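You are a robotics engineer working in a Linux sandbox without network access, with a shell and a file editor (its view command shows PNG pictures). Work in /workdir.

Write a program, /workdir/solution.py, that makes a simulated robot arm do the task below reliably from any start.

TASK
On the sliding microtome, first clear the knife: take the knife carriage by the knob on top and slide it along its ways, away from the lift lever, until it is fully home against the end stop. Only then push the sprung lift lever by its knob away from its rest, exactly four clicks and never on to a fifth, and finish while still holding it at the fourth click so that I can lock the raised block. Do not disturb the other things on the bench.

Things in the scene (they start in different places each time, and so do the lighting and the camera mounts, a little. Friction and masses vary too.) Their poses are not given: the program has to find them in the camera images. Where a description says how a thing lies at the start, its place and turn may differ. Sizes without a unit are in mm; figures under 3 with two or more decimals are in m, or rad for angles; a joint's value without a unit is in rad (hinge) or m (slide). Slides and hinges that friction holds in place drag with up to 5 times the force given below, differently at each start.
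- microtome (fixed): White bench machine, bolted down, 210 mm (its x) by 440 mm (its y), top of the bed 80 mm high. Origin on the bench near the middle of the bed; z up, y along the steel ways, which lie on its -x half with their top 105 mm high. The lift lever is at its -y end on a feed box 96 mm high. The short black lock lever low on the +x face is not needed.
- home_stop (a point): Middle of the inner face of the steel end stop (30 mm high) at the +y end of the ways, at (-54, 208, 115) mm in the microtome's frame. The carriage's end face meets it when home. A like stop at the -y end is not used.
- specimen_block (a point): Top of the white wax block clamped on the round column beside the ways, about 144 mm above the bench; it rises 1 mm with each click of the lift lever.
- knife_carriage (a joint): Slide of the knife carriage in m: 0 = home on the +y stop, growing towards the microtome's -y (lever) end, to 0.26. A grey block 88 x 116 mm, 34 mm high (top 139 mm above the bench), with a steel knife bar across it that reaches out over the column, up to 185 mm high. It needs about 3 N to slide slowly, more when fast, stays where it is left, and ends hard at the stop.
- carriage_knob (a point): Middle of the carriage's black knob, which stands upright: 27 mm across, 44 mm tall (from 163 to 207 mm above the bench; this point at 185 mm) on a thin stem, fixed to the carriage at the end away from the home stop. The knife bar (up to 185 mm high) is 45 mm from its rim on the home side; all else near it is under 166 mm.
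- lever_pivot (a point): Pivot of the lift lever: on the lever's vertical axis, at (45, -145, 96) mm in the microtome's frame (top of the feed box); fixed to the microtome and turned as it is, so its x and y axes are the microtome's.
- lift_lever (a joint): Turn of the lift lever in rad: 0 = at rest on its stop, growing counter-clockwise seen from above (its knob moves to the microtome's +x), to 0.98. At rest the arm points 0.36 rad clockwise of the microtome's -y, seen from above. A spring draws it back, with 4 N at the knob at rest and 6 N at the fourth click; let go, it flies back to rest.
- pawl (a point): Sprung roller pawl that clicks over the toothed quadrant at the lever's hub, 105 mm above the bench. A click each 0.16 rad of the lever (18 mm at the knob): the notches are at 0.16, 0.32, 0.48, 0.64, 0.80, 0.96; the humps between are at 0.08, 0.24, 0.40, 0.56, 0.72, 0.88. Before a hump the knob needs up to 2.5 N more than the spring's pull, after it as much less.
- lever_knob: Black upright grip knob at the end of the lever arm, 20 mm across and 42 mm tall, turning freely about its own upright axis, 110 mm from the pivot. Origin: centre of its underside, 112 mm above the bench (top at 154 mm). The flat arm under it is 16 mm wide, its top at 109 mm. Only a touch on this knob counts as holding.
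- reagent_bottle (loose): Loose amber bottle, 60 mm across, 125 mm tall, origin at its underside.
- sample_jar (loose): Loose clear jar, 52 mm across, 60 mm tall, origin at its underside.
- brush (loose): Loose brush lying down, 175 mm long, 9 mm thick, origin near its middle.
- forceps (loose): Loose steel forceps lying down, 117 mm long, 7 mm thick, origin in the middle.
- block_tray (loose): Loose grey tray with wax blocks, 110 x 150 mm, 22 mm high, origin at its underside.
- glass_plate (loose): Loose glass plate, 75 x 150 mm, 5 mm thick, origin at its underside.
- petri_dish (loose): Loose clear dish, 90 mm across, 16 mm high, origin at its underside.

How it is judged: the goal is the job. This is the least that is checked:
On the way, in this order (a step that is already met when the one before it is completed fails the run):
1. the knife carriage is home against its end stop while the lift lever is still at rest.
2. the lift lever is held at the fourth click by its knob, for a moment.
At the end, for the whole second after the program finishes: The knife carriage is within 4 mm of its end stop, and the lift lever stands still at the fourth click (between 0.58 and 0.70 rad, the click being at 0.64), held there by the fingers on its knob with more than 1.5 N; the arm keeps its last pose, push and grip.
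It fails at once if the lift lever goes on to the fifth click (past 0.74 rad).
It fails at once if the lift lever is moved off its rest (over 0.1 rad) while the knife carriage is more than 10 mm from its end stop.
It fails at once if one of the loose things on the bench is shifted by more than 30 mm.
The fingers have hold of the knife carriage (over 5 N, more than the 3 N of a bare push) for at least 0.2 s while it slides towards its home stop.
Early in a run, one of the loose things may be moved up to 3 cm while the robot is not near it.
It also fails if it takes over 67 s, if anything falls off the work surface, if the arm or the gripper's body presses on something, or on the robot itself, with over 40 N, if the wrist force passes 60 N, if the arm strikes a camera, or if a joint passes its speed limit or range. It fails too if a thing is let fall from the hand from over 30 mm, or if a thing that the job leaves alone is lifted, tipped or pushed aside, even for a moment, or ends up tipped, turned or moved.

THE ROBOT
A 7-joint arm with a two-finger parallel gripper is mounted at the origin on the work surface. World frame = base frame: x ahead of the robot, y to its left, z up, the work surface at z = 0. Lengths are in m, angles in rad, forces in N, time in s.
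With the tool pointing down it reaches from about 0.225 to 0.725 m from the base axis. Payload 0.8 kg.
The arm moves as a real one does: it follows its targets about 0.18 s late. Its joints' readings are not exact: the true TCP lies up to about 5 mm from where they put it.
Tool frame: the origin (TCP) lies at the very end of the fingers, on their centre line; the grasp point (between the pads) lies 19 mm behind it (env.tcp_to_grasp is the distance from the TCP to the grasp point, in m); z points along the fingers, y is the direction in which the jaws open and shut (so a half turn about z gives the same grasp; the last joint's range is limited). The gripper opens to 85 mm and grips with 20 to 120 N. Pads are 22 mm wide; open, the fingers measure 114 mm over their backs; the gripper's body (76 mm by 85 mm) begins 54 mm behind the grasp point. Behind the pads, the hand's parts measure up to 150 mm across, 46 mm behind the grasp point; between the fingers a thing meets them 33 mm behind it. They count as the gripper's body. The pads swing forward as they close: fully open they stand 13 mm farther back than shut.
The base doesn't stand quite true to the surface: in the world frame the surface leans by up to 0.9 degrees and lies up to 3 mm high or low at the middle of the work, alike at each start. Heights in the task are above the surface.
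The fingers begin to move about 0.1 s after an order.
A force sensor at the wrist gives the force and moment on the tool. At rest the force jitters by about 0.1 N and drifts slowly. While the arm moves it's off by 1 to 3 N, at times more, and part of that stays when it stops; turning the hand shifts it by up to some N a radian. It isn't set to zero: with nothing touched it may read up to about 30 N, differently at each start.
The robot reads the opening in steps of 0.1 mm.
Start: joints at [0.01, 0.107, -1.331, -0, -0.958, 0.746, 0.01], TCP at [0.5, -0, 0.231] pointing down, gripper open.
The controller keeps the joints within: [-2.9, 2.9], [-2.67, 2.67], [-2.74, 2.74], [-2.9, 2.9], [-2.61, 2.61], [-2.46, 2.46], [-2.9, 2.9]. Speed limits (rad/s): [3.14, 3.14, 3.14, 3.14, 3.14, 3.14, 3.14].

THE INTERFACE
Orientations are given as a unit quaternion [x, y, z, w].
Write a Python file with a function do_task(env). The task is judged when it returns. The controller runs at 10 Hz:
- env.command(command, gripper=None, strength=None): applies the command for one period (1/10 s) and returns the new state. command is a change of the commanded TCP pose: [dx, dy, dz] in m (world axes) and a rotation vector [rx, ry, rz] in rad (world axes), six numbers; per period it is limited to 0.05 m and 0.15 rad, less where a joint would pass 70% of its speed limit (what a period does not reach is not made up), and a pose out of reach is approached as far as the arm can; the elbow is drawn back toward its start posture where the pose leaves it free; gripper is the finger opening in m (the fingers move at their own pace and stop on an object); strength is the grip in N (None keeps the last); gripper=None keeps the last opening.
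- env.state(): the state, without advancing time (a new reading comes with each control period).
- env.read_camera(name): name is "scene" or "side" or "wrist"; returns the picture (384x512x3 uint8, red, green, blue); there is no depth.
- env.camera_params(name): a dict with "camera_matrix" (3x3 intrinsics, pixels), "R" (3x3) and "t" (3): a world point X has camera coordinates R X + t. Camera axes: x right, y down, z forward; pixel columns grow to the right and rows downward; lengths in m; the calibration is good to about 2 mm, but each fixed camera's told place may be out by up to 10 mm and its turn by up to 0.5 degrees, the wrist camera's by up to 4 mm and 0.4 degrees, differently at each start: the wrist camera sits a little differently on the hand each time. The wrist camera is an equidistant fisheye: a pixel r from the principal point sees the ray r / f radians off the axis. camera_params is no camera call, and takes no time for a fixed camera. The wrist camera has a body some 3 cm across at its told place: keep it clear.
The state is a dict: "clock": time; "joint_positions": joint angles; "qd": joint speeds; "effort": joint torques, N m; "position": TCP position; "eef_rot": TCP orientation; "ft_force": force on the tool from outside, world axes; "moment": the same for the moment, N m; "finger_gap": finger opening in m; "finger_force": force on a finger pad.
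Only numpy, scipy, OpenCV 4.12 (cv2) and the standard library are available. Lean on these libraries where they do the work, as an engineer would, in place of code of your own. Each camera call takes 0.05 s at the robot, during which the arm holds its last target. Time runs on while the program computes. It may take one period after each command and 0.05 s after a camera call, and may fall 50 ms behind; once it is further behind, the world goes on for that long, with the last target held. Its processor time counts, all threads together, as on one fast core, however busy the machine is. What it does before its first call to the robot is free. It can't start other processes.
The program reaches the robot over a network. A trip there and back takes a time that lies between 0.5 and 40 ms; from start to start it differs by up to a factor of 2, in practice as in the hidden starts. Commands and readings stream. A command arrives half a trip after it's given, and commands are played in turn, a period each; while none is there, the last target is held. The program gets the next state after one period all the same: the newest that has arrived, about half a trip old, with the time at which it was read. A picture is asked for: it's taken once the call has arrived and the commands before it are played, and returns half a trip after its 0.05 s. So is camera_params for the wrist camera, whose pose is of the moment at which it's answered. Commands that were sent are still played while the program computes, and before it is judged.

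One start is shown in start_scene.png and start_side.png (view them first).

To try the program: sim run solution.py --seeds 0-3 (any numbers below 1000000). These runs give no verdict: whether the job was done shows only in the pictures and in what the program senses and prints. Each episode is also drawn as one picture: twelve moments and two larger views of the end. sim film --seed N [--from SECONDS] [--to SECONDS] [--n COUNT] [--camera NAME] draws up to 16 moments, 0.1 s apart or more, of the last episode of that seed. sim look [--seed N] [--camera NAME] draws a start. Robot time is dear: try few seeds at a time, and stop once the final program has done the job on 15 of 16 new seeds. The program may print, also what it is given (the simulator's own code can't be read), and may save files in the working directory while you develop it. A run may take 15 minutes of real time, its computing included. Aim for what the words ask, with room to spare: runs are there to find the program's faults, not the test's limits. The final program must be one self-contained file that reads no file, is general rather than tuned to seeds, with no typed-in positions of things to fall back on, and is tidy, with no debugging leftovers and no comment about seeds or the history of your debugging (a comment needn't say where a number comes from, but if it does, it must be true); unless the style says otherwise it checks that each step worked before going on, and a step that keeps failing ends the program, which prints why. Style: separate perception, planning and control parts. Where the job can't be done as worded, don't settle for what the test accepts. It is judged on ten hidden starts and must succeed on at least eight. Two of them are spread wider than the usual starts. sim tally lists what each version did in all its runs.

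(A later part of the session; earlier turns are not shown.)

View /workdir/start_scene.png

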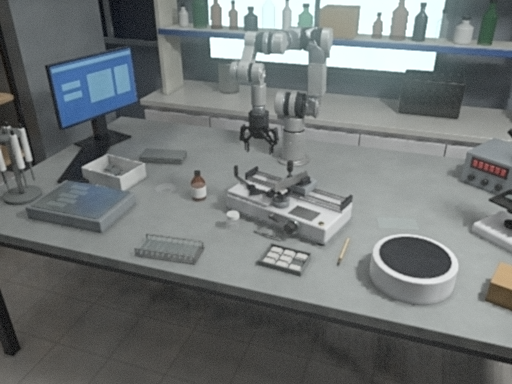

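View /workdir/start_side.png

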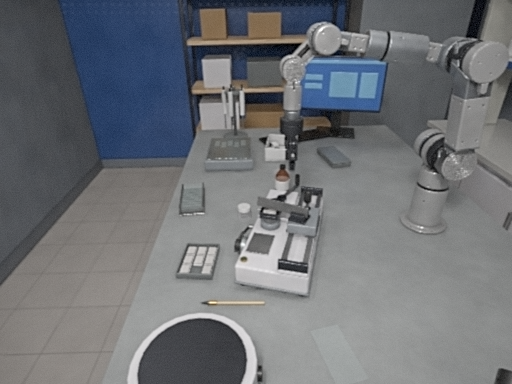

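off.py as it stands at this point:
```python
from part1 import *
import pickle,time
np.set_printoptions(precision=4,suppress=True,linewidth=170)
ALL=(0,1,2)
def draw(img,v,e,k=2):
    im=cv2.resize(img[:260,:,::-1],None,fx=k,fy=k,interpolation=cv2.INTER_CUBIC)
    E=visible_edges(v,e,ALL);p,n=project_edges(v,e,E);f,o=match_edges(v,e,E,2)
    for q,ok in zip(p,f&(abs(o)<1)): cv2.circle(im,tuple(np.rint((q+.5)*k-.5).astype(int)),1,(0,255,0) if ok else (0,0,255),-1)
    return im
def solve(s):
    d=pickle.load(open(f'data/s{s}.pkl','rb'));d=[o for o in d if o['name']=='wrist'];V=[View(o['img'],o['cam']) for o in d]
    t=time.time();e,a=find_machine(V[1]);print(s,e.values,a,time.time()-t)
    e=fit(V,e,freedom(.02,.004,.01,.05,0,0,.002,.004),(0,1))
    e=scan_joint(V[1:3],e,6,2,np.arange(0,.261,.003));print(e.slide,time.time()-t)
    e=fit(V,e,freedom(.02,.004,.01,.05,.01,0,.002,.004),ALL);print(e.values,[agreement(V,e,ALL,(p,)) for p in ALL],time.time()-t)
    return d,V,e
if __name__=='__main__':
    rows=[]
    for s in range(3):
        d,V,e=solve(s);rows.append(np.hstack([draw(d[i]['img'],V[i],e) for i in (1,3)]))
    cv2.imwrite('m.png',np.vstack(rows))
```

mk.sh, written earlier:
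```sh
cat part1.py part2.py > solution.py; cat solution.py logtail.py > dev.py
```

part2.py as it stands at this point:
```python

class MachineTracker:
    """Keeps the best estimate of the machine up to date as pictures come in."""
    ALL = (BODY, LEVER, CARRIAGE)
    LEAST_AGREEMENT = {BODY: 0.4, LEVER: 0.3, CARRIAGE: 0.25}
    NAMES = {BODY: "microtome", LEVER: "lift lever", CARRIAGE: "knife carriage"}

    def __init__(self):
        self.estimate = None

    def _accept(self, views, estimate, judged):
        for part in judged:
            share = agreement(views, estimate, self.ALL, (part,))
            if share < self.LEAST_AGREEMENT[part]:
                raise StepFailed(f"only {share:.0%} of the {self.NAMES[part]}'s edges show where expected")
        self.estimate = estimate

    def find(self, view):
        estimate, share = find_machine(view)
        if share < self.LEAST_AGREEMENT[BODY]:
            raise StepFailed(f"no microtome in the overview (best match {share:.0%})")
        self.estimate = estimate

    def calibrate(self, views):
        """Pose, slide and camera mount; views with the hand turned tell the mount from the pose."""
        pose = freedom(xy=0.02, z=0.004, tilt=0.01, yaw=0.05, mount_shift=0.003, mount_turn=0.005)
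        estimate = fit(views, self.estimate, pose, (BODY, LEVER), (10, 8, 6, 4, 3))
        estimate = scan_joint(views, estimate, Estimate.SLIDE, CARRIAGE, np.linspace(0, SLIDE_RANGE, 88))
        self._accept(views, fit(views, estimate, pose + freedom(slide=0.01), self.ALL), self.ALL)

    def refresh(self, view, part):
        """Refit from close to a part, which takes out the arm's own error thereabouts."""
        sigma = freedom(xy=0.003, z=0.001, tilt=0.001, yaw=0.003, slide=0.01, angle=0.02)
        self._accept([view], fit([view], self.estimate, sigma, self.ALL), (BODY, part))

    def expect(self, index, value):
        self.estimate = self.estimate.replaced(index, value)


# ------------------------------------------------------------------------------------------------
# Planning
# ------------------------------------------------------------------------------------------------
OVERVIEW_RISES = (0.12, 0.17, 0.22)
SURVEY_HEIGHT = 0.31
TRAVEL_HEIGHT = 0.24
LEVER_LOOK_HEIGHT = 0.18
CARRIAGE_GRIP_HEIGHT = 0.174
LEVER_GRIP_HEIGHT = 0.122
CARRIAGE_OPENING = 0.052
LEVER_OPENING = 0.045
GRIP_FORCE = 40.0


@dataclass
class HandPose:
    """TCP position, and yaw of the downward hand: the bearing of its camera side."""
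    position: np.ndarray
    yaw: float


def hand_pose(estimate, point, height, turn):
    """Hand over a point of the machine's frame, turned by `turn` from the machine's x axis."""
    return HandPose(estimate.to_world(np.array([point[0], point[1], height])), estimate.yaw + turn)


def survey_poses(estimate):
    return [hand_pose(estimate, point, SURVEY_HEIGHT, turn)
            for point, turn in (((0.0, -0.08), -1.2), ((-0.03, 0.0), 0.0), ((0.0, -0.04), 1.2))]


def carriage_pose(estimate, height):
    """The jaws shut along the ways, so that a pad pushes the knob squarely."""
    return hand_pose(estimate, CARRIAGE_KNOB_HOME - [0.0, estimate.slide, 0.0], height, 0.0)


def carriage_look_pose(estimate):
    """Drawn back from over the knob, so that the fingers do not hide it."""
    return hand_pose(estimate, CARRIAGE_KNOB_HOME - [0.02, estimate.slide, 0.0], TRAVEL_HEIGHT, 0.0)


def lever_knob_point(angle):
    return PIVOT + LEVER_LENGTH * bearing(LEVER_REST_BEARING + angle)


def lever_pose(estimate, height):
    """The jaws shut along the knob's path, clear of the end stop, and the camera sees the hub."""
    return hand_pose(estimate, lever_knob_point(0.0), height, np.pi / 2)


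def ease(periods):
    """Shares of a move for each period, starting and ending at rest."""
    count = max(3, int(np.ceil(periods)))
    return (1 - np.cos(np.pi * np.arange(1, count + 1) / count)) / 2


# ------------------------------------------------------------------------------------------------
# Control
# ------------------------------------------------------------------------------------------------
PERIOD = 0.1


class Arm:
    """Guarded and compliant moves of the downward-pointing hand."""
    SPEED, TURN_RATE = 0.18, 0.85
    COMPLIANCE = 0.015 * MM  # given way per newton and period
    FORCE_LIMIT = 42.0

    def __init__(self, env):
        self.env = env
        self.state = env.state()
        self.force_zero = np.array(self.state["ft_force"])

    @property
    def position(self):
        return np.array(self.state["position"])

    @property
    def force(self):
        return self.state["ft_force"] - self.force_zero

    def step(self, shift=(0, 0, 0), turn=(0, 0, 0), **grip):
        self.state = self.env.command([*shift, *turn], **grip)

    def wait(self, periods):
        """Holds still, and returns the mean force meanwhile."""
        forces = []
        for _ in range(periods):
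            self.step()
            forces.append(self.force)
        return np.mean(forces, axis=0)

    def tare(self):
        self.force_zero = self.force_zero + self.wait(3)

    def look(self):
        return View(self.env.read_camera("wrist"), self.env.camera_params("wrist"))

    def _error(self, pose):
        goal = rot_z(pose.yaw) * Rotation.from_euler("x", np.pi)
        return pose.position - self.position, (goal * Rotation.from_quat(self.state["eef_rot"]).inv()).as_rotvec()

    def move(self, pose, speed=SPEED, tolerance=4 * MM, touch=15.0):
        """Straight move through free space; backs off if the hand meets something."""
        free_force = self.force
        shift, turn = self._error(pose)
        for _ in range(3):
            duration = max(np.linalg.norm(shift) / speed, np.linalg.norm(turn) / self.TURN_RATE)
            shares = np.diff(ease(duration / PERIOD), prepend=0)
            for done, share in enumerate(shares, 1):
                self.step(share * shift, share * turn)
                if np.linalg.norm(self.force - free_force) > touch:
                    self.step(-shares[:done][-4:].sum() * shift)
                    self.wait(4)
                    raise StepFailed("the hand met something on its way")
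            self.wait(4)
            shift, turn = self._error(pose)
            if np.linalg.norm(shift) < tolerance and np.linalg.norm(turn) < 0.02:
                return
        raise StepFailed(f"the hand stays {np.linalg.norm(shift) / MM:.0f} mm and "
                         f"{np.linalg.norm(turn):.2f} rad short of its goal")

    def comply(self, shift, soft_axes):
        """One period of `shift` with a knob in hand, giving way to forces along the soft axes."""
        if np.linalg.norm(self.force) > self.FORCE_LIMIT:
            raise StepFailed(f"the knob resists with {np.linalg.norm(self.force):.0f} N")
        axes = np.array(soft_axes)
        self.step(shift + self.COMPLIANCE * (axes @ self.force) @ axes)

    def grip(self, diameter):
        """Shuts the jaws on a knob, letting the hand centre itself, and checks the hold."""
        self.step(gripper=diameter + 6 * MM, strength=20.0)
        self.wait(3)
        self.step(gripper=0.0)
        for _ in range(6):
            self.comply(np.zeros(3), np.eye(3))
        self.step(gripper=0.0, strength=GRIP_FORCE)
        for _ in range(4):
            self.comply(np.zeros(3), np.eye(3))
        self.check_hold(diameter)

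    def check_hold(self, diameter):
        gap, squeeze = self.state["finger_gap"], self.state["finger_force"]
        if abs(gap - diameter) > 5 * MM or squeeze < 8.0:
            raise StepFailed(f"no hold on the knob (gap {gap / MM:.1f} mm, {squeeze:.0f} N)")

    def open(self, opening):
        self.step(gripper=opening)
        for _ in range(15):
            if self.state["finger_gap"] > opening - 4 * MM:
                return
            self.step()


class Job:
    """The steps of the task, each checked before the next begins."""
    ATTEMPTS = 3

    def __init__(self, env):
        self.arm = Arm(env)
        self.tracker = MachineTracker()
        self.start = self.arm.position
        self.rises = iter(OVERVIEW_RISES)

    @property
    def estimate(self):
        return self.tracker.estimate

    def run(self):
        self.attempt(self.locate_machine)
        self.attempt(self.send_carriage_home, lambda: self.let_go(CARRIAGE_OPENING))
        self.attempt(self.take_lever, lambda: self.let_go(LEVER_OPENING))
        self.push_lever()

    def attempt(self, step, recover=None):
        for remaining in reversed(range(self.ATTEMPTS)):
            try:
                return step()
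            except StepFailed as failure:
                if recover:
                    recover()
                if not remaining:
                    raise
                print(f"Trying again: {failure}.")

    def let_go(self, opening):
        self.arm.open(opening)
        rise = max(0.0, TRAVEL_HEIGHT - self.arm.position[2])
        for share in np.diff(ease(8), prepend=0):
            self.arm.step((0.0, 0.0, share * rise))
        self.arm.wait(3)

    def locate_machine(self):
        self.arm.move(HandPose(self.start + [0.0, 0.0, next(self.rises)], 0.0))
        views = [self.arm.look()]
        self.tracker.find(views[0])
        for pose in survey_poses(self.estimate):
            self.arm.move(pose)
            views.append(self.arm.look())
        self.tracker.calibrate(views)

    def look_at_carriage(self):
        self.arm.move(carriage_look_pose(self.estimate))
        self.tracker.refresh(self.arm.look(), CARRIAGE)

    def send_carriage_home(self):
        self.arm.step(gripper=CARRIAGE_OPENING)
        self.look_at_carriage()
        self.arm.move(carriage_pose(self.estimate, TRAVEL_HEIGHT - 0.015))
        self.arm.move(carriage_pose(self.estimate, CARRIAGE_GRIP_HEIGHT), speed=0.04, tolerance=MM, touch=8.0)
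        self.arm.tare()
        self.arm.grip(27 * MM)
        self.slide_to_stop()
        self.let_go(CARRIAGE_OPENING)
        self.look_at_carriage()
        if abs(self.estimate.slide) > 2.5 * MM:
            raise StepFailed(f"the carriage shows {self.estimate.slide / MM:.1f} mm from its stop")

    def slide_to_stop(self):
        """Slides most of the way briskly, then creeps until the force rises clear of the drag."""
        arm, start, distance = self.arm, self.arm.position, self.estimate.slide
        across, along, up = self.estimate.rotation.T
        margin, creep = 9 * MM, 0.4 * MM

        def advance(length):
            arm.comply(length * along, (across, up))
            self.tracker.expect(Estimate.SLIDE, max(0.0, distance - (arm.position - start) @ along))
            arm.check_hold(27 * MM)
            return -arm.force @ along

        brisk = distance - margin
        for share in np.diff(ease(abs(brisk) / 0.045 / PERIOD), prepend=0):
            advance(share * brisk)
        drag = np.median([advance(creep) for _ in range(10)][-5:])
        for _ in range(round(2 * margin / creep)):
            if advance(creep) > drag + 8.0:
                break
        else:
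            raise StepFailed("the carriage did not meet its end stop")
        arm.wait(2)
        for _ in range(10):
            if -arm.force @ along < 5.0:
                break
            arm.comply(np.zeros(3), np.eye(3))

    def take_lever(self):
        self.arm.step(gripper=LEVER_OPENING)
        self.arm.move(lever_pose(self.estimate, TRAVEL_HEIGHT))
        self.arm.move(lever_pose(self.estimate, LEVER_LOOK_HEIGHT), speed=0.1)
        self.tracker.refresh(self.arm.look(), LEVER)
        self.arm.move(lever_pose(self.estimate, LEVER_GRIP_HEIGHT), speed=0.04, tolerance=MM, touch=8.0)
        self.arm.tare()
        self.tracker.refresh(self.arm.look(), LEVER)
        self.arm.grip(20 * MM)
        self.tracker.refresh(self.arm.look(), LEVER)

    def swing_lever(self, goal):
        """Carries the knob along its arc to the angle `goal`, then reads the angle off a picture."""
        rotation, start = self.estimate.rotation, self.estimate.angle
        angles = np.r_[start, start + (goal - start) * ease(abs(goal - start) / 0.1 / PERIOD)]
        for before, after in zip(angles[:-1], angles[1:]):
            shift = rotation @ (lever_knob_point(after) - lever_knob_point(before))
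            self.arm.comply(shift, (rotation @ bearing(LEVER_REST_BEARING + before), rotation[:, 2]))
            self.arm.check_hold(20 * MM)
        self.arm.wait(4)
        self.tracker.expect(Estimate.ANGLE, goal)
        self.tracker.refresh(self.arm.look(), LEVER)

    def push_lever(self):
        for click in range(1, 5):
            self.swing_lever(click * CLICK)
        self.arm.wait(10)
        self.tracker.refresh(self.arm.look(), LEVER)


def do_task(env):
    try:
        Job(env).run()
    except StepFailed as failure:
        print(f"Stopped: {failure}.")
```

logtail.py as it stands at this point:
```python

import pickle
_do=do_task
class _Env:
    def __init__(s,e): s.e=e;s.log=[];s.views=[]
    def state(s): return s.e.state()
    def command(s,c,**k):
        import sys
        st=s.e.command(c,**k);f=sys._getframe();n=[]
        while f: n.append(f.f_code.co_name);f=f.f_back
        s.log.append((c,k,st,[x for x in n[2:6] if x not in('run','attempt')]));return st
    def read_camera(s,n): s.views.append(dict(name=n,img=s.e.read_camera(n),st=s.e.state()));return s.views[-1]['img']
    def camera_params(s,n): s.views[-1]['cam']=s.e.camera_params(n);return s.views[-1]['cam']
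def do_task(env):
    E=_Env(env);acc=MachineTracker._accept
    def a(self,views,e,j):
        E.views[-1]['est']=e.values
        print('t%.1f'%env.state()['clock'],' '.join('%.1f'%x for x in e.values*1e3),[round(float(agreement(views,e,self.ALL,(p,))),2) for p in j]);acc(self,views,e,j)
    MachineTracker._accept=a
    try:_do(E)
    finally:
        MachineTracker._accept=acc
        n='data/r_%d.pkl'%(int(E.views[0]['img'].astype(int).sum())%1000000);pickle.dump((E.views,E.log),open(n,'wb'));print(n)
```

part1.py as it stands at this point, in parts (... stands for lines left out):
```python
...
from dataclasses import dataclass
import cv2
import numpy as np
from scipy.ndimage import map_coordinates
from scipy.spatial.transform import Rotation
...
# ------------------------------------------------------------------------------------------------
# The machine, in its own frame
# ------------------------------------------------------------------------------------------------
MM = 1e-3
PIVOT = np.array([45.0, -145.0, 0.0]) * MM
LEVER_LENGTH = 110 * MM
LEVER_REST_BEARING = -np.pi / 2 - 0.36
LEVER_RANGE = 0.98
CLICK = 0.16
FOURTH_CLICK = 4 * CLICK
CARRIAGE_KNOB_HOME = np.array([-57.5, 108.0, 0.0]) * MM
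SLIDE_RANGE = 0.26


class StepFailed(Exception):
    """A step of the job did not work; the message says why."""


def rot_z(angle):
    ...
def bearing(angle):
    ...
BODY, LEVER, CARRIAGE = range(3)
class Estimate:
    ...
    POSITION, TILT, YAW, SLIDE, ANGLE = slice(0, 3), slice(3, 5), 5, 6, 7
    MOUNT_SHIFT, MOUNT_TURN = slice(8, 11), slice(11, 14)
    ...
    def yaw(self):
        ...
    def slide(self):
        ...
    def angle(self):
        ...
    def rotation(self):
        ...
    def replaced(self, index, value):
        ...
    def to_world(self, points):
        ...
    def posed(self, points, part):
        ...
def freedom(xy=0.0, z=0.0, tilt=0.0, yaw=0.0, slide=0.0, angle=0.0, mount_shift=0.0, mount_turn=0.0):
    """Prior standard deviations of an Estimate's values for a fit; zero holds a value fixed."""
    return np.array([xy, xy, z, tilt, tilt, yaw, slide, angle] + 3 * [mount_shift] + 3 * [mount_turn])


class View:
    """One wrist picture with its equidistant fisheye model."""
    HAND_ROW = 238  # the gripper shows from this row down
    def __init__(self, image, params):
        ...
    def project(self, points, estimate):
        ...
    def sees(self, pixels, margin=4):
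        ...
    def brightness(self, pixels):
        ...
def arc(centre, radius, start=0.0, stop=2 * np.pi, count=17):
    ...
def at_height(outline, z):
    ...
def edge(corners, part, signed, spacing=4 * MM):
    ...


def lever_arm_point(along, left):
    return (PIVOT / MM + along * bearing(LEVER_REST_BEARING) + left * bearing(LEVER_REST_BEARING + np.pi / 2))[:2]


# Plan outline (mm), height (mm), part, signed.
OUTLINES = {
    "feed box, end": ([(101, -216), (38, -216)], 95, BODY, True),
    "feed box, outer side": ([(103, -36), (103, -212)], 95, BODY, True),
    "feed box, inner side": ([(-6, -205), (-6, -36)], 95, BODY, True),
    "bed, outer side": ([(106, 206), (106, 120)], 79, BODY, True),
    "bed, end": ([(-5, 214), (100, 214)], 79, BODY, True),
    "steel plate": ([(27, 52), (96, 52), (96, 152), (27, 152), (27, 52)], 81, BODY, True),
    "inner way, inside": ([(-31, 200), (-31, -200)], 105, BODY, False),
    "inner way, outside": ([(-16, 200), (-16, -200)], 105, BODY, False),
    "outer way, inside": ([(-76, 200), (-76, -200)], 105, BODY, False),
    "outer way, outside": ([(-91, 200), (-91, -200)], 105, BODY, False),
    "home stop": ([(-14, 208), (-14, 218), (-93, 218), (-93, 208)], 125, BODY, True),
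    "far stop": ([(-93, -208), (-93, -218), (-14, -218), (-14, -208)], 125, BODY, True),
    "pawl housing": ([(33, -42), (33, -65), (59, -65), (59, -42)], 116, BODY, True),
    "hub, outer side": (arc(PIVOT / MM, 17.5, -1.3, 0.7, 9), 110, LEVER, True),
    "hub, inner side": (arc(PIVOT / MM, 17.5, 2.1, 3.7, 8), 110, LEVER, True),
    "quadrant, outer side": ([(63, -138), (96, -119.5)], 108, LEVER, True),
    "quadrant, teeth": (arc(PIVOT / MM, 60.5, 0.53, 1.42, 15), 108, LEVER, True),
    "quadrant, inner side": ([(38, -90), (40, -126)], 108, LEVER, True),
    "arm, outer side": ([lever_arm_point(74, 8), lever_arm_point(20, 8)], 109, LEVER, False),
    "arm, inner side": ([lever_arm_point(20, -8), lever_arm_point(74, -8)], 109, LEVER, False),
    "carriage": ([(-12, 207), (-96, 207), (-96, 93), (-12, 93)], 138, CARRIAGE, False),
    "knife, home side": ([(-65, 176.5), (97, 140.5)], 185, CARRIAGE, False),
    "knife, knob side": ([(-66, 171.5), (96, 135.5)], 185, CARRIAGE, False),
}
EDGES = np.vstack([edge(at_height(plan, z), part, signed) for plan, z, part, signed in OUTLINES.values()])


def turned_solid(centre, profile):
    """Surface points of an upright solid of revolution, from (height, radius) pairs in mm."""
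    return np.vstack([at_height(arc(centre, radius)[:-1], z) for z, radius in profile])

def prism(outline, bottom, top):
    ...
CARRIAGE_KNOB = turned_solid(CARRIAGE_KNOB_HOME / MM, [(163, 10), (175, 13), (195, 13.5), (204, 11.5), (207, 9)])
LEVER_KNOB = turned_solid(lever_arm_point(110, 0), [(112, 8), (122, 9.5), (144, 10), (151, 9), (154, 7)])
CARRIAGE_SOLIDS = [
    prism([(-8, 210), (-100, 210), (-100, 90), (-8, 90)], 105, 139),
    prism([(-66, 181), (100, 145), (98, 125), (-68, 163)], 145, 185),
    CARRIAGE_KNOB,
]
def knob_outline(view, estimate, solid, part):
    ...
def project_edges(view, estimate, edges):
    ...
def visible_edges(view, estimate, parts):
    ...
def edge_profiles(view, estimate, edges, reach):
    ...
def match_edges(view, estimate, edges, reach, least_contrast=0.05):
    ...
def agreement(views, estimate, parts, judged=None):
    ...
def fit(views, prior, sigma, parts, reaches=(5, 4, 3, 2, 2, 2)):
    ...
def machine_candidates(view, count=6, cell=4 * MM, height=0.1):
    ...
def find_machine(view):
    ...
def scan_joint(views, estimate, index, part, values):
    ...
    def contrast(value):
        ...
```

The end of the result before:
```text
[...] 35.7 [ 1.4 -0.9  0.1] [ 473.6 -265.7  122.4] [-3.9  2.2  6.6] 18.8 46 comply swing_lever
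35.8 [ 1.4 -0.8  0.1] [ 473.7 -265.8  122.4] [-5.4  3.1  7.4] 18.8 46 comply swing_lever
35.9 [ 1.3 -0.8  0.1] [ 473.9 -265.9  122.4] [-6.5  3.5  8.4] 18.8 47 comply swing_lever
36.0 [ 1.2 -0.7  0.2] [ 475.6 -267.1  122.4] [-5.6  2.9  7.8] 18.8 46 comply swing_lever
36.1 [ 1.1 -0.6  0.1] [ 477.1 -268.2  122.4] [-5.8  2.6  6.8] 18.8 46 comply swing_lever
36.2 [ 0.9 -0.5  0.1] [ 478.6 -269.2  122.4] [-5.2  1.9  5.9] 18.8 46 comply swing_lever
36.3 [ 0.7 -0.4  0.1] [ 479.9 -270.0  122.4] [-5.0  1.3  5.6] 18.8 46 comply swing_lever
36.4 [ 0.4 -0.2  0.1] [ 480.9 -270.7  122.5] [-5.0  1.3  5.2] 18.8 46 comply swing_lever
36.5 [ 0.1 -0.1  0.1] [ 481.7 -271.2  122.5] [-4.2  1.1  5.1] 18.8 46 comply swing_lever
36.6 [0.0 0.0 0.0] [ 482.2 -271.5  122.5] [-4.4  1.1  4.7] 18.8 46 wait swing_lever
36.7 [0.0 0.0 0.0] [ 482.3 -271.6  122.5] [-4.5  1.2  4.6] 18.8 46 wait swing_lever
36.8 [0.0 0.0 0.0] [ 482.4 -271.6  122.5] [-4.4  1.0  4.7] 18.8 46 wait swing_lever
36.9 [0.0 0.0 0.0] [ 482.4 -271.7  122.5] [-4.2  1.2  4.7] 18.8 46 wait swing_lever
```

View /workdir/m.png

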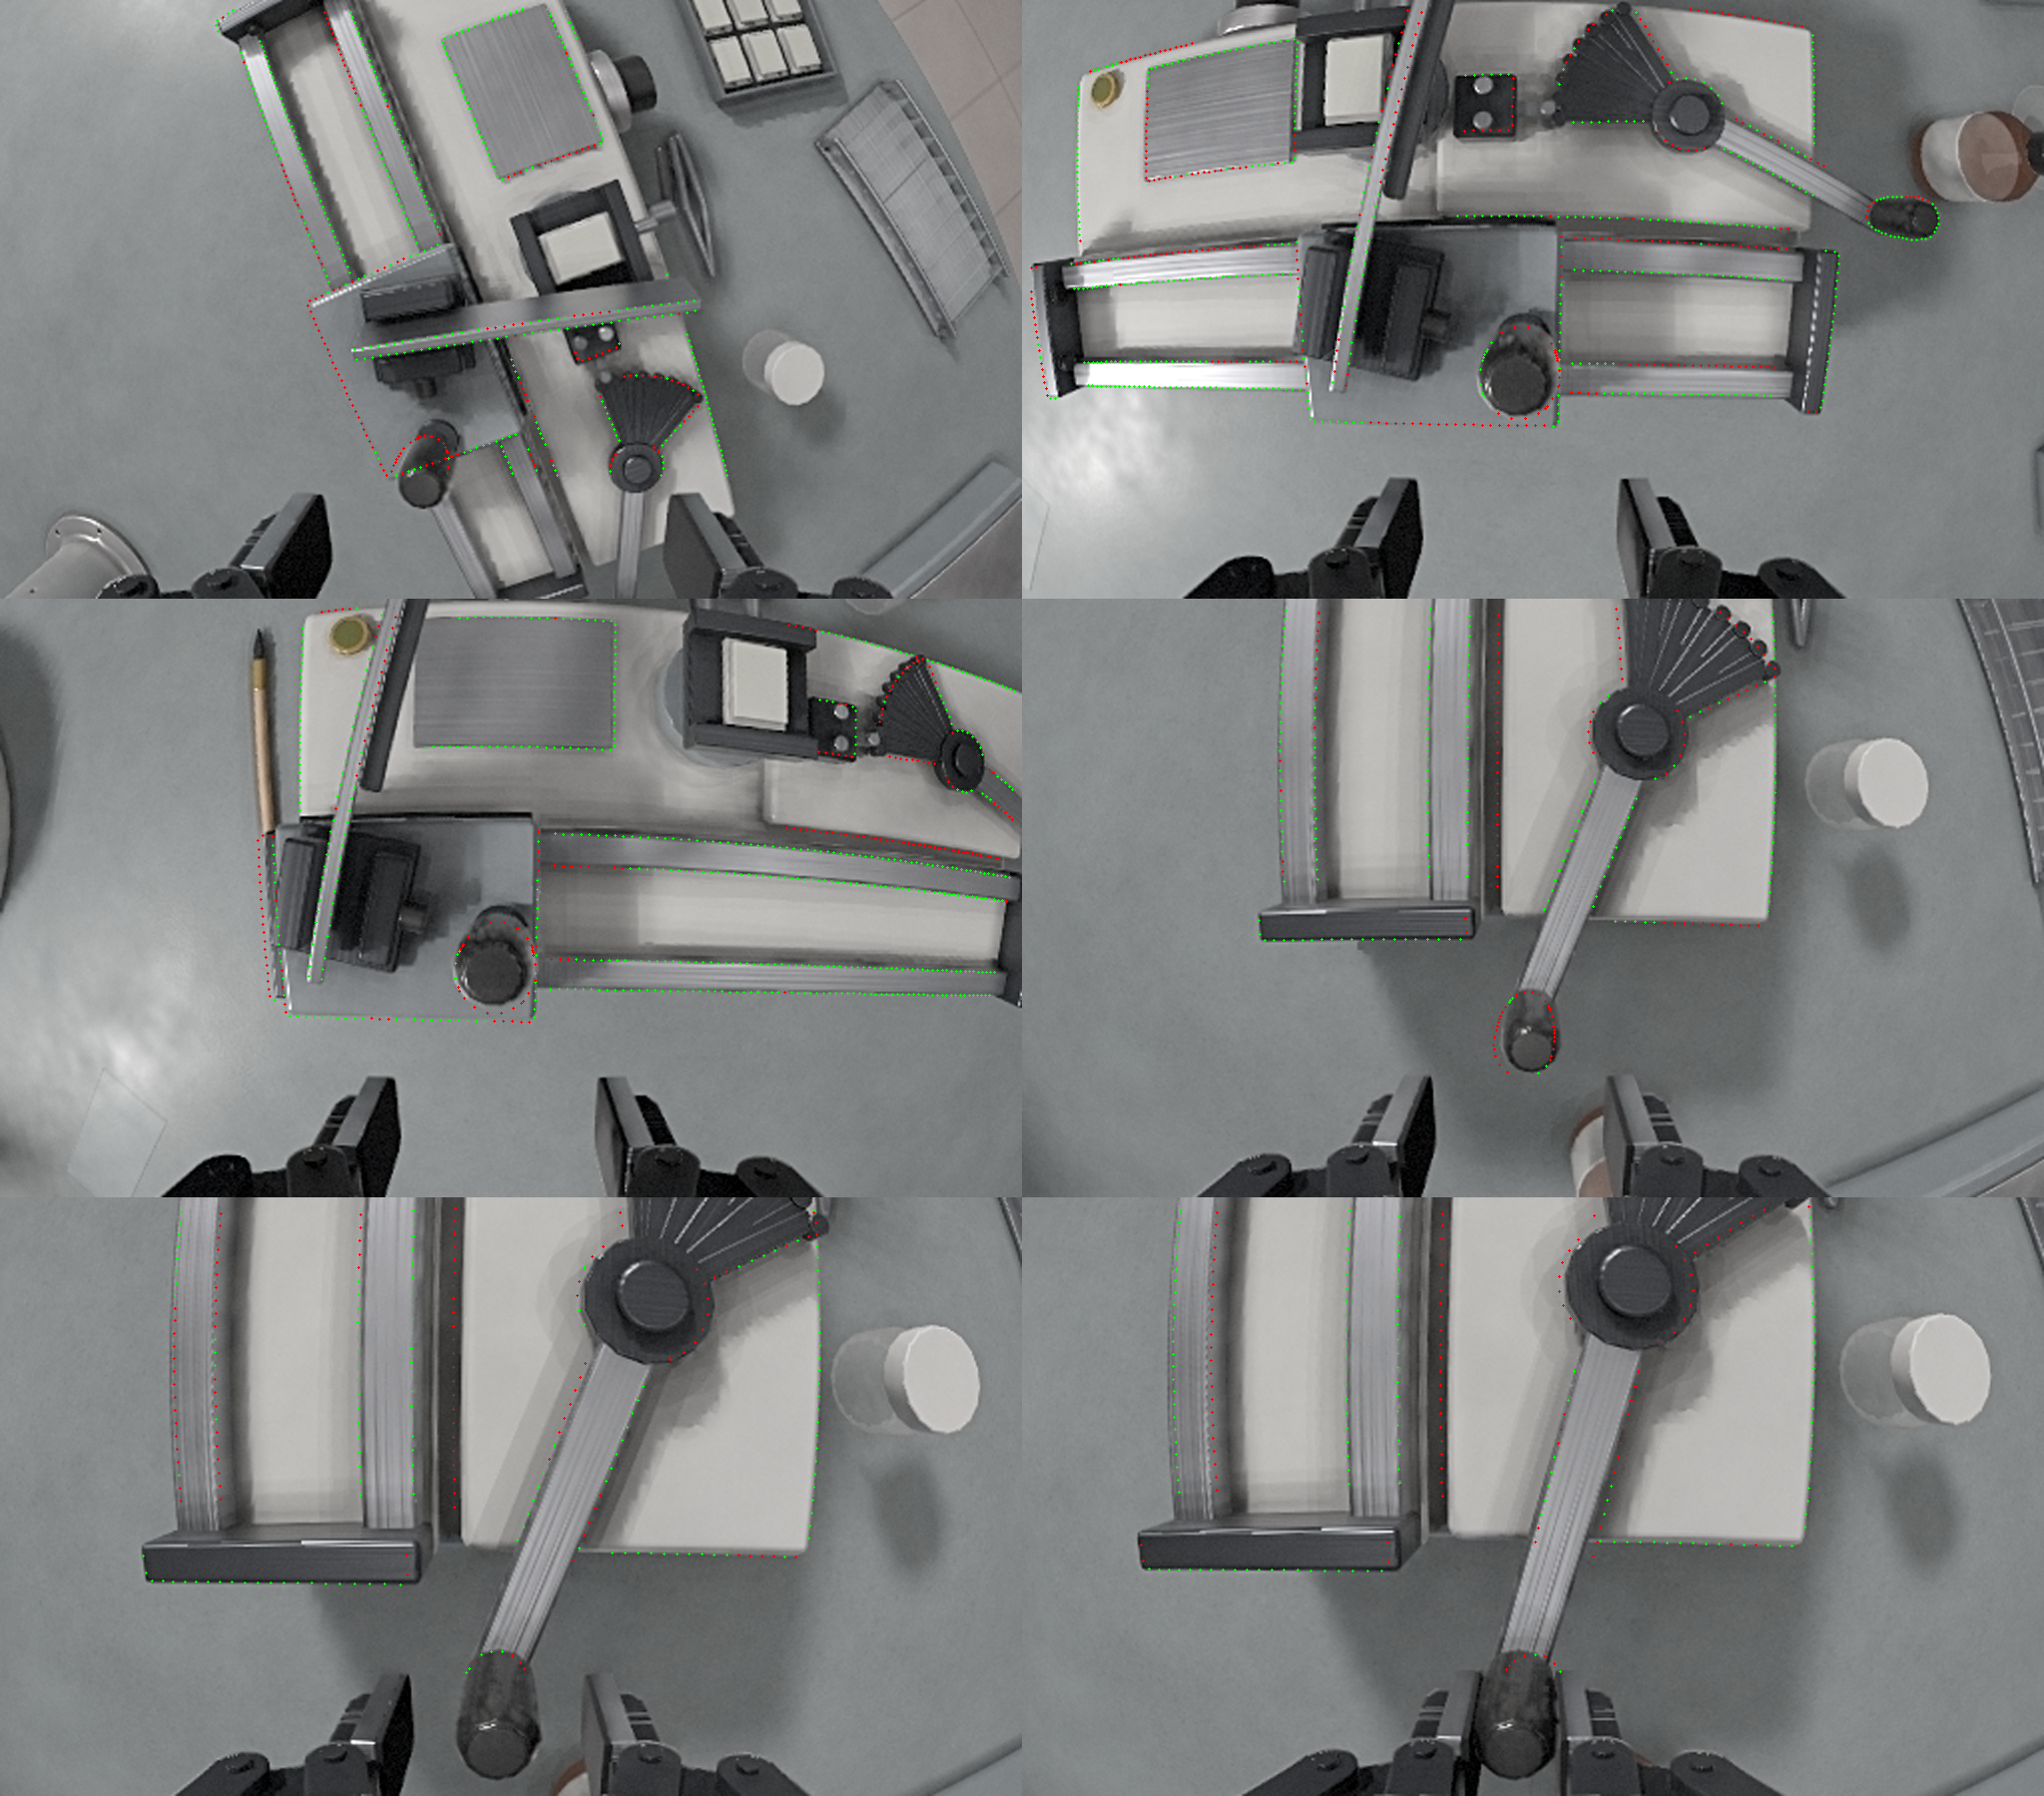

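```bash
cd /workdir; python3 - <<'E'
s=open('part2.py').read()
s=s.replace("COMPLIANCE = 0.015 * MM","COMPLIANCE = 0.08 * MM")
a=s.index("    def slide_to_stop");b=s.index("def do_task")
s=s[:a]+'''    def slide_to_stop(self):
        """Slides most of the way briskly, then creeps until the hand stalls under a rising push."""
        arm, start, distance = self.arm, self.arm.position, self.estimate.slide
        across, along, up = self.estimate.rotation.T
        travel, push = [], []

        def advance(length):
            arm.comply(length * along, (across, up))
            travel.append((arm.position - start) @ along)
            push.append(-arm.force @ along)
            self.tracker.expect(Estimate.SLIDE, max(0.0, distance - travel[-1]))
            arm.check_hold(CARRIAGE_KNOB_WIDTH)

        brisk = max(0.0, distance - 4 * MM)
        for share in np.diff(ease(brisk / 0.045 / PERIOD), prepend=0):
            advance(share * brisk)
        drag = max(np.median(push), 3.0)
        for _ in range(60):
            advance(1.2 * MM)
            if push[-1] > drag + 6.0 and np.ptp(travel[-6:]) < 0.3 * MM:
                break
        else:
            raise StepFailed("the carriage did not meet its end stop")

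    def take_lever(self):
        self.arm.step(gripper=LEVER_OPENING)
        self.arm.move(lever_pose(self.estimate, TRAVEL_HEIGHT))
        self.arm.move(lever_pose(self.estimate, LEVER_LOOK_HEIGHT), speed=0.1)
        self.tracker.refresh(self.arm.look(), LEVER)
        self.arm.move(lever_pose(self.estimate, LEVER_GRIP_HEIGHT), speed=0.04, tolerance=1.5 * MM, touch=8.0)
        self.arm.tare()
        self.arm.grip(LEVER_KNOB_WIDTH)
        self.tracker.refresh(self.arm.look(), LEVER)

    def swing_lever(self, goal):
        """Carries the knob along its arc to the angle `goal`, then reads the angle off a picture.

        The arm yields to the spring by several mm, so the hand's measured travel steers the move.
        """
        arm, rotation = self.arm, self.estimate.rotation
        pivot = arm.position - rotation @ (lever_knob_point(self.estimate.angle) - PIVOT)

        def felt_angle():
            x, y, _ = rotation.T @ (arm.position - pivot)
            return np.arctan2(y, x) - LEVER_REST_BEARING

        sense = np.sign(goal - felt_angle())
        for _ in range(120):
            remaining = sense * (goal - felt_angle()) * LEVER_LENGTH
            if remaining < 0.7 * MM:
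                break
            outward = rotation @ bearing(LEVER_REST_BEARING + felt_angle())
            pace = sense * np.clip(0.1 * remaining, 0.3 * MM, 1.8 * MM)
            arm.comply(pace * np.cross(rotation[:, 2], outward), (outward, rotation[:, 2]))
            arm.check_hold(LEVER_KNOB_WIDTH)
        else:
            raise StepFailed(f"the lever sticks at {felt_angle():.2f} rad")
        arm.wait(6)
        self.tracker.expect(Estimate.ANGLE, felt_angle())
        self.tracker.refresh(arm.look(), LEVER)

    def push_lever(self):
        """Pauses at the third click to check the angle, so that only one click is left to go by feel."""
        self.swing_lever(FOURTH_CLICK - CLICK)
        for _ in range(self.ATTEMPTS):
            self.swing_lever(FOURTH_CLICK)
            if abs(self.estimate.angle - FOURTH_CLICK) < 0.02:
                break
        else:
            raise StepFailed(f"the lever shows {self.estimate.angle:.2f} rad, which is off the fourth click")
        self.arm.wait(10)
        self.arm.check_hold(LEVER_KNOB_WIDTH)


'''+s[b:]
s=s.replace("self.arm.grip(27 * MM)","self.arm.grip(CARRIAGE_KNOB_WIDTH)").replace("tolerance=MM","tolerance=1.5 * MM")
s=s.replace('''    def open(self, opening):
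''','''    def release(self, opening):
        """Eases off any push first, so that the hand does not spring forward as the jaws open."""
        for _ in range(30):
            if np.linalg.norm(self.force) < 4.0:
                break
            self.step(self.COMPLIANCE * self.force)
''').replace("self.arm.open(","self.arm.release(")
open('part2.py','w').write(s)
s=open('part1.py').read()
s=s.replace("LEVER_RANGE = 0.98\n","LEVER_KNOB_WIDTH = 20 * MM\n").replace("SLIDE_RANGE =","CARRIAGE_KNOB_WIDTH = 27 * MM\nSLIDE_RANGE =")
open('part1.py','w').write(s)
s=open('logtail.py').read()
s=s.replace("print('t%.1f'%env.state()['clock'],","print('t%.1f'%env.state()['clock'],'(prior %.1f %.1f)'%(self.estimate.slide*1e3,self.estimate.angle*1e3),")
open('logtail.py','w').write(s)
E
cat > cal.py <<'E'
# bundle adjustment of per-segment model offsets
import part1 as P
from off import *
import glob,sys
segs=[];rows=[]
for name,(plan,z,part,sg) in OUTLINES.items():
    pts=at_height(plan,z)
    for i,c in enumerate([pts] if len(pts)>6 else [pts[i:i+2] for i in range(len(pts)-1)]):
        rows.append(edge(c,part,sg));segs.append((name,c[0]*1e3,c[-1]*1e3))
ids=np.concatenate([[i]*len(r) for i,r in enumerate(rows)]);E0=np.vstack(rows);N=np.cross(E0[:,3:6],[0,0,1]);S=len(segs)
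runs=[]
for s in range(3):
    d,V,e=solve(s);runs.append([[v,e] for v in V])
for f in sorted(glob.glob('data/r_*.pkl')):
    W,L=pickle.load(open(f,'rb'));e=None;r=[]
    for o in W[::-1]:
        if 'est' in o:e=Estimate(o['est'])
        if e: r.append([View(o['img'],o['cam']),e])
    runs.append(r[::-1] if '58272' not in f else r[:0:-1])
VV=[x for r in runs for x in r]
G=2*S+5;g=np.zeros(G);sg=np.r_[np.tile([.003,.002],S),1e-3,1e-3,1e-3,.003,.003]
if len(sys.argv)>1: sg[2*S:2*S+3]=5
for i,(n,a,b) in enumerate(segs):
    if n.startswith('arm'): sg[2*i:2*i+2]=1e-4
    if 'way' in n: sg[2*i+1]=2e-4
e0=[x[1] for x in VV];f0=VV[0][0].focal;c0=VV[0][0].centre.copy();K0=P.CARRIAGE_KNOB.copy()
sig=freedom(.004,.003,.006,.01,.003,.01)[:8]
for reach in (5,5,4,4,3,3,2,2,2,2):
    P.EDGES=E0.copy();P.EDGES[:,:3]+=N*g[2*ids][:,None];P.EDGES[:,2]+=g[2*ids+1]
    P.CARRIAGE_KNOB[:]=K0+[g[-2],g[-1],0]
    key={r.tobytes():i for r,i in zip(P.EDGES,ids)}
    n=G+8*len(VV);H=np.zeros((n,n));b=np.zeros(n);H[:G,:G]=np.diag(sg**-2);b[:G]=-g/sg**2;st=[[] for _ in range(S+2)]
    for k,x in enumerate(VV):
        v,e=x;v.focal=f0+g[2*S];v.centre=c0+g[2*S+1:2*S+3]
        E=visible_edges(v,e,ALL);f,o=match_edges(v,e,E,reach);I=np.array([key.get(r.tobytes(),S-1+int(r[6])) for r in E])
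        for i,ff,oo in zip(I,f,o):st[i].append(oo if ff else np.nan)
        E,o,I=E[f],o[f],I[f];p,nn=project_edges(v,e,E);J=np.zeros((len(E),G+8))
        dd=lambda ee,D:((v.project(ee.posed(E[:,:3]+D,E[:,6]),ee)-p)*nn).sum(1)/1e-5
        for i in range(8):J[:,G+i]=dd(e.replaced(i,e.values[i]+1e-5),0)
        m=I<S;J[m,2*I[m]]=dd(e,1e-5*np.cross(E[:,3:6],[0,0,1]))[m];J[m,2*I[m]+1]=dd(e,[0,0,1e-5])[m]
        J[:,2*S]=((p-v.centre)*nn).sum(1)/v.focal;J[:,2*S+1:2*S+3]=nn
        m=I==S+1;J[m,G-2]=dd(e,[1e-5,0,0])[m];J[m,G-1]=dd(e,[0,1e-5,0])[m]
        w=1/(1+(o/.3/reach)**2);ix=np.r_[:G,G+8*k:G+8*k+8];H[np.ix_(ix,ix)]+=J.T*w@J;b[ix]+=J.T@(w*o)
        s2=sig.copy();pr=e0[k].values[:8].copy()
        if abs(pr[7])<.03:pr[7]=0;s2[7]=1e-3
        if abs(pr[6])<.005:pr[6]=0;s2[6]=1e-5
        H[ix[G:],ix[G:]]+=s2**-2;b[ix[G:]]+=(pr-e.values[:8])/s2**2
    d=np.linalg.solve(H,b);g+=d[:G]
    for k,x in enumerate(VV):x[1]=x[1].replaced(slice(0,8),x[1].values[:8]+d[G+8*k:G+8*k+8])
np.set_printoptions(precision=1)
for i,(n,a,b) in enumerate(segs):
    nn=N[ids==i].mean(0);D=nn*g[2*i]*1e3+[0,0,g[2*i+1]*1e3]
    print(n,a+D,b+D,'out %.1f'%(g[2*i]*1e3),'hit %.2f'%np.mean(np.abs(st[i])<1))
print('f,c',g[2*S:2*S+3],'knob',g[-2:]*1e3,[(np.mean(np.abs(st[i])<1),np.nanmean(st[i])) for i in (S,S+1)])
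E
python3 cal.py | tail -38; python3 cal.py 1 | tail -38
```

```text
2 [ 0.5408 -0.0076  0.0009 -0.0042  0.0001 -0.2078  0.      0.      0.      0.      0.      0.      0.      0.    ] 0.6248462484624846 0.6078433990478516
0.156 0.9916679859161377
[ 0.5438 -0.0029 -0.0002  0.004  -0.0068 -0.1964  0.1549  0.     -0.0001 -0.      0.0004 -0.0063  0.0091  0.0118] [np.float64(0.6711990111248455), np.float64(0.5178236397748592), np.float64(0.5772833723653396)] 1.1633293628692627
feed box, end [ 101.  -215.3   95.1] [  38.  -215.3   95.1] out 0.7 hit 0.94
feed box, outer side [105.5 -36.   88.8] [ 105.5 -212.    88.8] out -2.5 hit 0.92
feed box, inner side [  -5.1 -205.    89.7] [ -5.1 -36.   89.7] out 0.9 hit 0.90
bed, outer side [106.4 206.   77.5] [106.4 120.   77.5] out -0.4 hit 0.78
bed, end [ -5.  217.8  76.9] [100.  217.8  76.9] out -3.8 hit 0.99
steel plate [27.  52.7 79.7] [96.  52.7 79.7] out -0.7 hit 0.78
steel plate [96.8 52.  82.2] [ 96.8 152.   82.2] out 0.8 hit 0.92
steel plate [ 96.  154.8  81.8] [ 27.  154.8  81.8] out 2.8 hit 0.85
steel plate [ 25.9 152.   82.9] [25.9 52.  82.9] out 1.1 hit 0.82
inner way, inside [-30.6 200.  105.2] [ -30.6 -200.   105.2] out -0.4 hit 0.80
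inner way, outside [-17.3 200.  104.9] [ -17.3 -200.   104.9] out 1.3 hit 0.90
outer way, inside [-77.1 200.  105. ] [ -77.1 -200.   105. ] out 1.1 hit 0.95
outer way, outside [-90.4 200.  105.1] [ -90.4 -200.   105.1] out -0.6 hit 0.79
home stop [-12.  208.  124.1] [-12.  218.  124.1] out 2.0 hit 0.88
home stop [-14.  218.2 123.4] [-93.  218.2 123.4] out 0.2 hit 0.70
home stop [-93.5 218.  124.5] [-93.5 208.  124.5] out 0.5 hit 0.96
far stop [ -94.8 -208.   123. ] [ -94.8 -218.   123. ] out 1.8 hit 0.97
far stop [ -93.  -220.1  121.5] [ -14.  -220.1  121.5] out 2.1 hit 0.90
far stop [ -12.6 -218.   123.1] [ -12.6 -208.   123.1] out 1.4 hit 0.73
pawl housing [ 30.  -42.  115.9] [ 30.  -65.  115.9] out 3.0 hit 0.90
pawl housing [ 33.  -66.1 113.2] [ 59.  -66.1 113.2] out 1.1 hit 0.69
pawl housing [ 59.8 -65.  115.4] [ 59.8 -42.  115.4] out 0.8 hit 0.95
hub, outer side [  50.2 -162.   108.9] [  58.9 -133.9  108.9] out 0.6 hit 0.84
hub, inner side [  35.6 -129.7  102.6] [  29.6 -154.1  102.6] out 0.7 hit 0.81
quadrant, outer side [  62.3 -136.8  107.3] [  95.3 -118.3  107.3] out -1.4 hit 0.85
quadrant, teeth [  98.8 -112.1  105.9] [ 55.7 -82.8 105.9] out 2.9 hit 0.76
quadrant, inner side [ 39.  -89.9 104.9] [  41.  -125.9  104.9] out -1.0 hit 0.84
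arm, outer side [  26.  -216.9  109. ] [  45.1 -166.4  109. ] out -0.4 hit 0.55
arm, inner side [  30.8 -161.   109.1] [  11.8 -211.6  109.1] out -0.3 hit 0.73
carriage [-12.  206.7 138.8] [-96.  206.7 138.8] out -0.3 hit 0.66
carriage [-93.8 207.  142.5] [-93.8  93.  142.5] out -2.2 hit 0.47
carriage [-96.   94.6 138.7] [-12.   94.6 138.7] out -1.6 hit 0.73
knife, home side [-64.9 177.2 182.3] [ 97.1 141.2 182.3] out -0.7 hit 0.79
knife, knob side [-66.  171.6 181.2] [ 96.  135.6 181.2] out -0.1 hit 0.93
f,c [-0. -0.  0.] knob [ 0.6 -0.7] [(np.float64(0.6882758620689655), np.float64(-0.4223221221418993)), (np.float64(0.506578947368421), np.float64(-0.4116133579631432))]
2 [ 0.5408 -0.0076  0.0009 -0.0042  0.0001 -0.2078  0.      0.      0.      0.      0.      0.      0.      0.    ] 0.6248462484624846 0.6595251560211182
0.156 1.0597732067108154
[ 0.5438 -0.0029 -0.0002  0.004  -0.0068 -0.1964  0.1549  0.     -0.0001 -0.      0.0004 -0.0063  0.0091  0.0118] [np.float64(0.6711990111248455), np.float64(0.5178236397748592), np.float64(0.5772833723653396)] 1.230088710784912
feed box, end [ 101.  -215.1   95.5] [  38.  -215.1   95.5] out 0.9 hit 0.94
feed box, outer side [105.5 -36.   89.4] [ 105.5 -212.    89.4] out -2.5 hit 0.92
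feed box, inner side [  -5.  -205.    89.9] [ -5.  -36.   89.9] out 1.0 hit 0.90
bed, outer side [106.6 206.   77.9] [106.6 120.   77.9] out -0.6 hit 0.78
bed, end [ -5.  217.4  77. ] [100.  217.4  77. ] out -3.4 hit 0.98
steel plate [27.  52.5 80. ] [96.  52.5 80. ] out -0.5 hit 0.77
steel plate [96.8 52.  82.7] [ 96.8 152.   82.7] out 0.8 hit 0.91
steel plate [ 96.  154.5  82. ] [ 27.  154.5  82. ] out 2.5 hit 0.85
steel plate [ 25.9 152.   83.4] [25.9 52.  83.4] out 1.1 hit 0.84
inner way, inside [-30.6 200.  105.2] [ -30.6 -200.   105.2] out -0.4 hit 0.82
inner way, outside [-17.3 200.  104.8] [ -17.3 -200.   104.8] out 1.3 hit 0.91
outer way, inside [-77.1 200.  104.9] [ -77.1 -200.   104.9] out 1.1 hit 0.96
outer way, outside [-90.3 200.  105.1] [ -90.3 -200.   105.1] out -0.7 hit 0.80
home stop [-12.  208.  124.1] [-12.  218.  124.1] out 2.0 hit 0.88
home stop [-14.  218.1 122.8] [-93.  218.1 122.8] out 0.1 hit 0.70
home stop [-93.4 218.  124.4] [-93.4 208.  124.4] out 0.4 hit 1.00
far stop [ -94.7 -208.   123. ] [ -94.7 -218.   123. ] out 1.7 hit 0.93
far stop [ -93.  -220.2  121.1] [ -14.  -220.2  121.1] out 2.2 hit 0.92
far stop [ -12.5 -218.   123. ] [ -12.5 -208.   123. ] out 1.5 hit 0.73
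pawl housing [ 29.9 -42.  116. ] [ 29.9 -65.  116. ] out 3.1 hit 0.90
pawl housing [ 33.  -66.2 113.5] [ 59.  -66.2 113.5] out 1.2 hit 0.71
pawl housing [ 59.6 -65.  115.6] [ 59.6 -42.  115.6] out 0.6 hit 0.95
hub, outer side [  50.1 -162.   109.4] [  58.8 -133.9  109.4] out 0.5 hit 0.84
hub, inner side [  35.6 -129.7  102.7] [  29.6 -154.1  102.7] out 0.7 hit 0.80
quadrant, outer side [  62.3 -136.7  107.9] [  95.3 -118.2  107.9] out -1.5 hit 0.85
quadrant, teeth [  98.7 -112.1  106.6] [ 55.6 -82.9 106.6] out 2.8 hit 0.77
quadrant, inner side [ 38.9 -90.  105.2] [  40.9 -126.   105.2] out -0.9 hit 0.83
arm, outer side [  26.  -216.9  109. ] [  45.1 -166.4  109. ] out -0.4 hit 0.57
arm, inner side [  30.8 -161.   109.1] [  11.8 -211.6  109.1] out -0.3 hit 0.69
carriage [-12.  206.5 138.8] [-96.  206.5 138.8] out -0.5 hit 0.65
carriage [-94.2 207.  141.9] [-94.2  93.  141.9] out -1.8 hit 0.47
carriage [-96.   94.6 138.5] [-12.   94.6 138.5] out -1.6 hit 0.72
knife, home side [-64.9 177.  182.4] [ 97.1 141.  182.4] out -0.5 hit 0.82
knife, knob side [-66.  171.4 181.5] [ 96.  135.4 181.5] out 0.1 hit 0.93
f,c [ 0.  -0.9  1.9] knob [ 0.  -0.6] [(np.float64(0.6827586206896552), np.float64(-0.43264017270088284)), (np.float64(0.506578947368421), np.float64(-0.44070577428167607))]
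```

```bash
cd /workdir; python3 - <<'E'
s=open('part1.py').read()
a=s.index("OUTLINES = {");b=s.index("EDGES = ")
s=s[:a]+'''OUTLINES = {
    "feed box, end": ([(101, -215.3), (0, -215.3)], 95, BODY, True),
    "feed box, outer side": ([(105, -36), (105, -212)], 90, BODY, True),
    "feed box, inner side": ([(-5, -205), (-5, -36)], 91, BODY, True),
    "bed, outer side": ([(106.5, 206), (106.5, 120)], 77.5, BODY, True),
    "bed, end": ([(-5, 218), (100, 218)], 77, BODY, True),
    "steel plate": ([(26, 53), (97, 53), (97, 155), (26, 155), (26, 53)], 82, BODY, True),
    "inner way, inside": ([(-30.7, 200), (-30.7, -200)], 105, BODY, False),
    "inner way, outside": ([(-17.3, 200), (-17.3, -200)], 105, BODY, False),
    "outer way, inside": ([(-77.3, 200), (-77.3, -200)], 105, BODY, False),
    "outer way, outside": ([(-90.7, 200), (-90.7, -200)], 105, BODY, False),
    "home stop": ([(-13, 208), (-13, 219), (-94.5, 219), (-94.5, 208)], 123, BODY, True),
    "far stop": ([(-94.5, -208), (-94.5, -220), (-13, -220), (-13, -208)], 123, BODY, True),
    "pawl housing": ([(30, -42), (30, -66), (60, -66), (60, -42)], 115, BODY, True),
    "hub, outer side": (arc(PIVOT / MM, 18, -1.3, 0.3, 10), 108, LEVER, True),
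    "hub, inner side": (arc(PIVOT / MM, 18, 2.1, 3.7, 10), 104, LEVER, True),
    "quadrant, outer side": ([(62.3, -136.8), (95.3, -118.3)], 107, LEVER, True),
    "quadrant, teeth": (arc(PIVOT / MM, 63.3, 0.53, 1.42, 15), 106, LEVER, True),
    "quadrant, inner side": ([(39, -90), (41, -126)], 105, LEVER, True),
    "arm, outer side": ([lever_arm_point(90, 7.7), lever_arm_point(20, 7.7)], 109, LEVER, False),
    "arm, inner side": ([lever_arm_point(20, -7.7), lever_arm_point(90, -7.7)], 109, LEVER, False),
    "carriage": ([(-12, 206.5), (-95, 206.5), (-95, 94), (-12, 94)], 139, CARRIAGE, False),
    "knife, home side": ([(-65, 177.2), (97, 141.2)], 182, CARRIAGE, False),
    "knife, knob side": ([(-66, 171.5), (96, 135.5)], 182, CARRIAGE, False),
}
'''+s[b:]
s=s.replace("HAND_ROW = 238","HAND_ROW = 232").replace("[-57.5, 108.0","[-57.0, 107.5")
open('part1.py','w').write(s)
E
sh mk.sh; sim run dev.py --seeds 1-3
```

```text
seed 1: ran (41.73 s, 1.49 s of it while the program computed)
  peaks (forces smoothed over 0.04 s; joint_speed as a share of its limit): {'wrist_N': 20.33, 'joint_speed': 0.54}
  printed:
    t8.8 (prior 0.0 0.0) 549.1 103.3 -2.1 -19.5 -8.2 -172.0 124.4 0.0 -3.5 0.9 -0.3 -3.7 -2.9 4.5 [0.84, 0.68, 0.74]
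    t10.8 (prior 124.4 0.0) 549.0 102.8 -2.8 -18.9 -8.2 -172.2 123.6 -1.6 -3.5 0.9 -0.3 -3.7 -2.9 4.5 [0.8, 0.67]
    t24.9 (prior 0.0 -1.6) 549.4 102.7 -1.4 -20.1 -7.5 -171.7 -0.2 -1.6 -3.5 0.9 -0.3 -3.7 -2.9 4.5 [0.7, 0.72]
    t28.7 (prior -0.2 -1.6) 549.9 105.2 -4.1 -19.6 -7.3 -172.9 -0.2 2.8 -3.5 0.9 -0.3 -3.7 -2.9 4.5 [0.8, 0.69]
    t32.7 (prior -0.2 2.8) 550.0 106.1 -3.9 -19.5 -7.5 -169.8 -0.2 8.9 -3.5 0.9 -0.3 -3.7 -2.9 4.5 [0.66, 0.57]
    t37.0 (prior -0.2 489.7) 550.0 106.5 -3.2 -19.6 -8.0 -170.0 -0.2 495.4 -3.5 0.9 -0.3 -3.7 -2.9 4.5 [0.73, 0.4]
    t39.4 (prior -0.2 642.7) 550.0 106.9 -2.1 -19.6 -7.0 -170.7 -0.2 649.7 -3.5 0.9 -0.3 -3.7 -2.9 4.5 [0.69, 0.41]
    data/r_860122.pkl
seed 2: ran (40.53 s, 1.52 s of it while the program computed)
  peaks (forces smoothed over 0.04 s; joint_speed as a share of its limit): {'wrist_N': 15.66, 'joint_speed': 0.54}
  printed:
    t8.8 (prior 0.0 0.0) 544.4 -6.9 -2.1 -7.4 -8.3 -194.4 155.1 0.0 -2.8 1.1 0.2 -5.3 6.3 17.6 [0.93, 0.7, 0.73]
    t10.8 (prior 155.1 0.0) 544.1 -6.7 -2.6 -7.1 -8.2 -193.7 155.4 2.1 -2.8 1.1 0.2 -5.3 6.3 17.6 [0.84, 0.72]
    t23.0 (prior 0.0 2.1) 545.1 -7.9 -2.3 -7.8 -8.5 -194.1 -0.2 -11.6 -2.8 1.1 0.2 -5.3 6.3 17.6 [0.76, 0.74]
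    t26.7 (prior -0.2 -11.6) 545.7 -5.0 -2.6 -7.7 -7.9 -193.3 -0.2 -9.6 -2.8 1.1 0.2 -5.3 6.3 17.6 [0.82, 0.66]
    t30.6 (prior -0.2 -9.6) 545.8 -4.5 -1.9 -7.4 -7.3 -188.0 -0.2 -12.2 -2.8 1.1 0.2 -5.3 6.3 17.6 [0.79, 0.77]
    t36.0 (prior -0.2 474.4) 545.3 -3.9 0.7 -7.6 -6.5 -188.2 -0.2 490.1 -2.8 1.1 0.2 -5.3 6.3 17.6 [0.81, 0.53]
    t38.2 (prior -0.2 641.9) 545.4 -3.7 1.5 -7.5 -5.5 -188.9 -0.2 654.8 -2.8 1.1 0.2 -5.3 6.3 17.6 [0.88, 0.56]
    data/r_182310.pkl
seed 3: ran (40.45 s, 1.43 s of it while the program computed)
  peaks (forces smoothed over 0.04 s; joint_speed as a share of its limit): {'wrist_N': 17.74, 'joint_speed': 0.53}
  printed:
    t8.6 (prior 0.0 0.0) 567.1 72.1 -1.5 -9.0 -4.3 -104.9 99.4 0.0 -1.1 -1.0 -0.8 -5.3 -2.9 8.4 [0.86, 0.69, 0.59]
    t10.7 (prior 99.4 0.0) 567.4 71.6 -1.6 -9.8 -4.2 -103.4 99.3 -4.0 -1.1 -1.0 -0.8 -5.3 -2.9 8.4 [0.78, 0.63]
    t24.0 (prior 0.0 -4.0) 567.8 71.0 -0.4 -9.8 -4.4 -100.7 -0.5 -8.2 -1.1 -1.0 -0.8 -5.3 -2.9 8.4 [0.67, 0.46]
    t27.6 (prior -0.5 -8.2) 567.3 70.5 -1.0 -9.6 -3.9 -101.9 -0.5 -3.4 -1.1 -1.0 -0.8 -5.3 -2.9 8.4 [0.64, 0.53]
    t31.5 (prior -0.5 -3.4) 568.1 71.4 -0.3 -9.6 -3.7 -103.4 -0.5 -0.9 -1.1 -1.0 -0.8 -5.3 -2.9 8.4 [0.51, 0.45]
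    t35.8 (prior -0.5 482.2) 568.0 74.1 -0.3 -9.6 -3.6 -102.7 -0.5 475.9 -1.1 -1.0 -0.8 -5.3 -2.9 8.4 [0.7, 0.44]
    t38.1 (prior -0.5 635.9) 567.5 76.1 0.9 -9.7 -3.1 -101.3 -0.5 635.3 -1.1 -1.0 -0.8 -5.3 -2.9 8.4 [0.93, 0.58]
    data/r_782027.pkl
seed 1 drawn, picture: /workdir/pics/film_7_1.png
seed 2 drawn, picture: /workdir/pics/film_7_2.png
seed 3 drawn, picture: /workdir/pics/film_7_3.png
3 run
```

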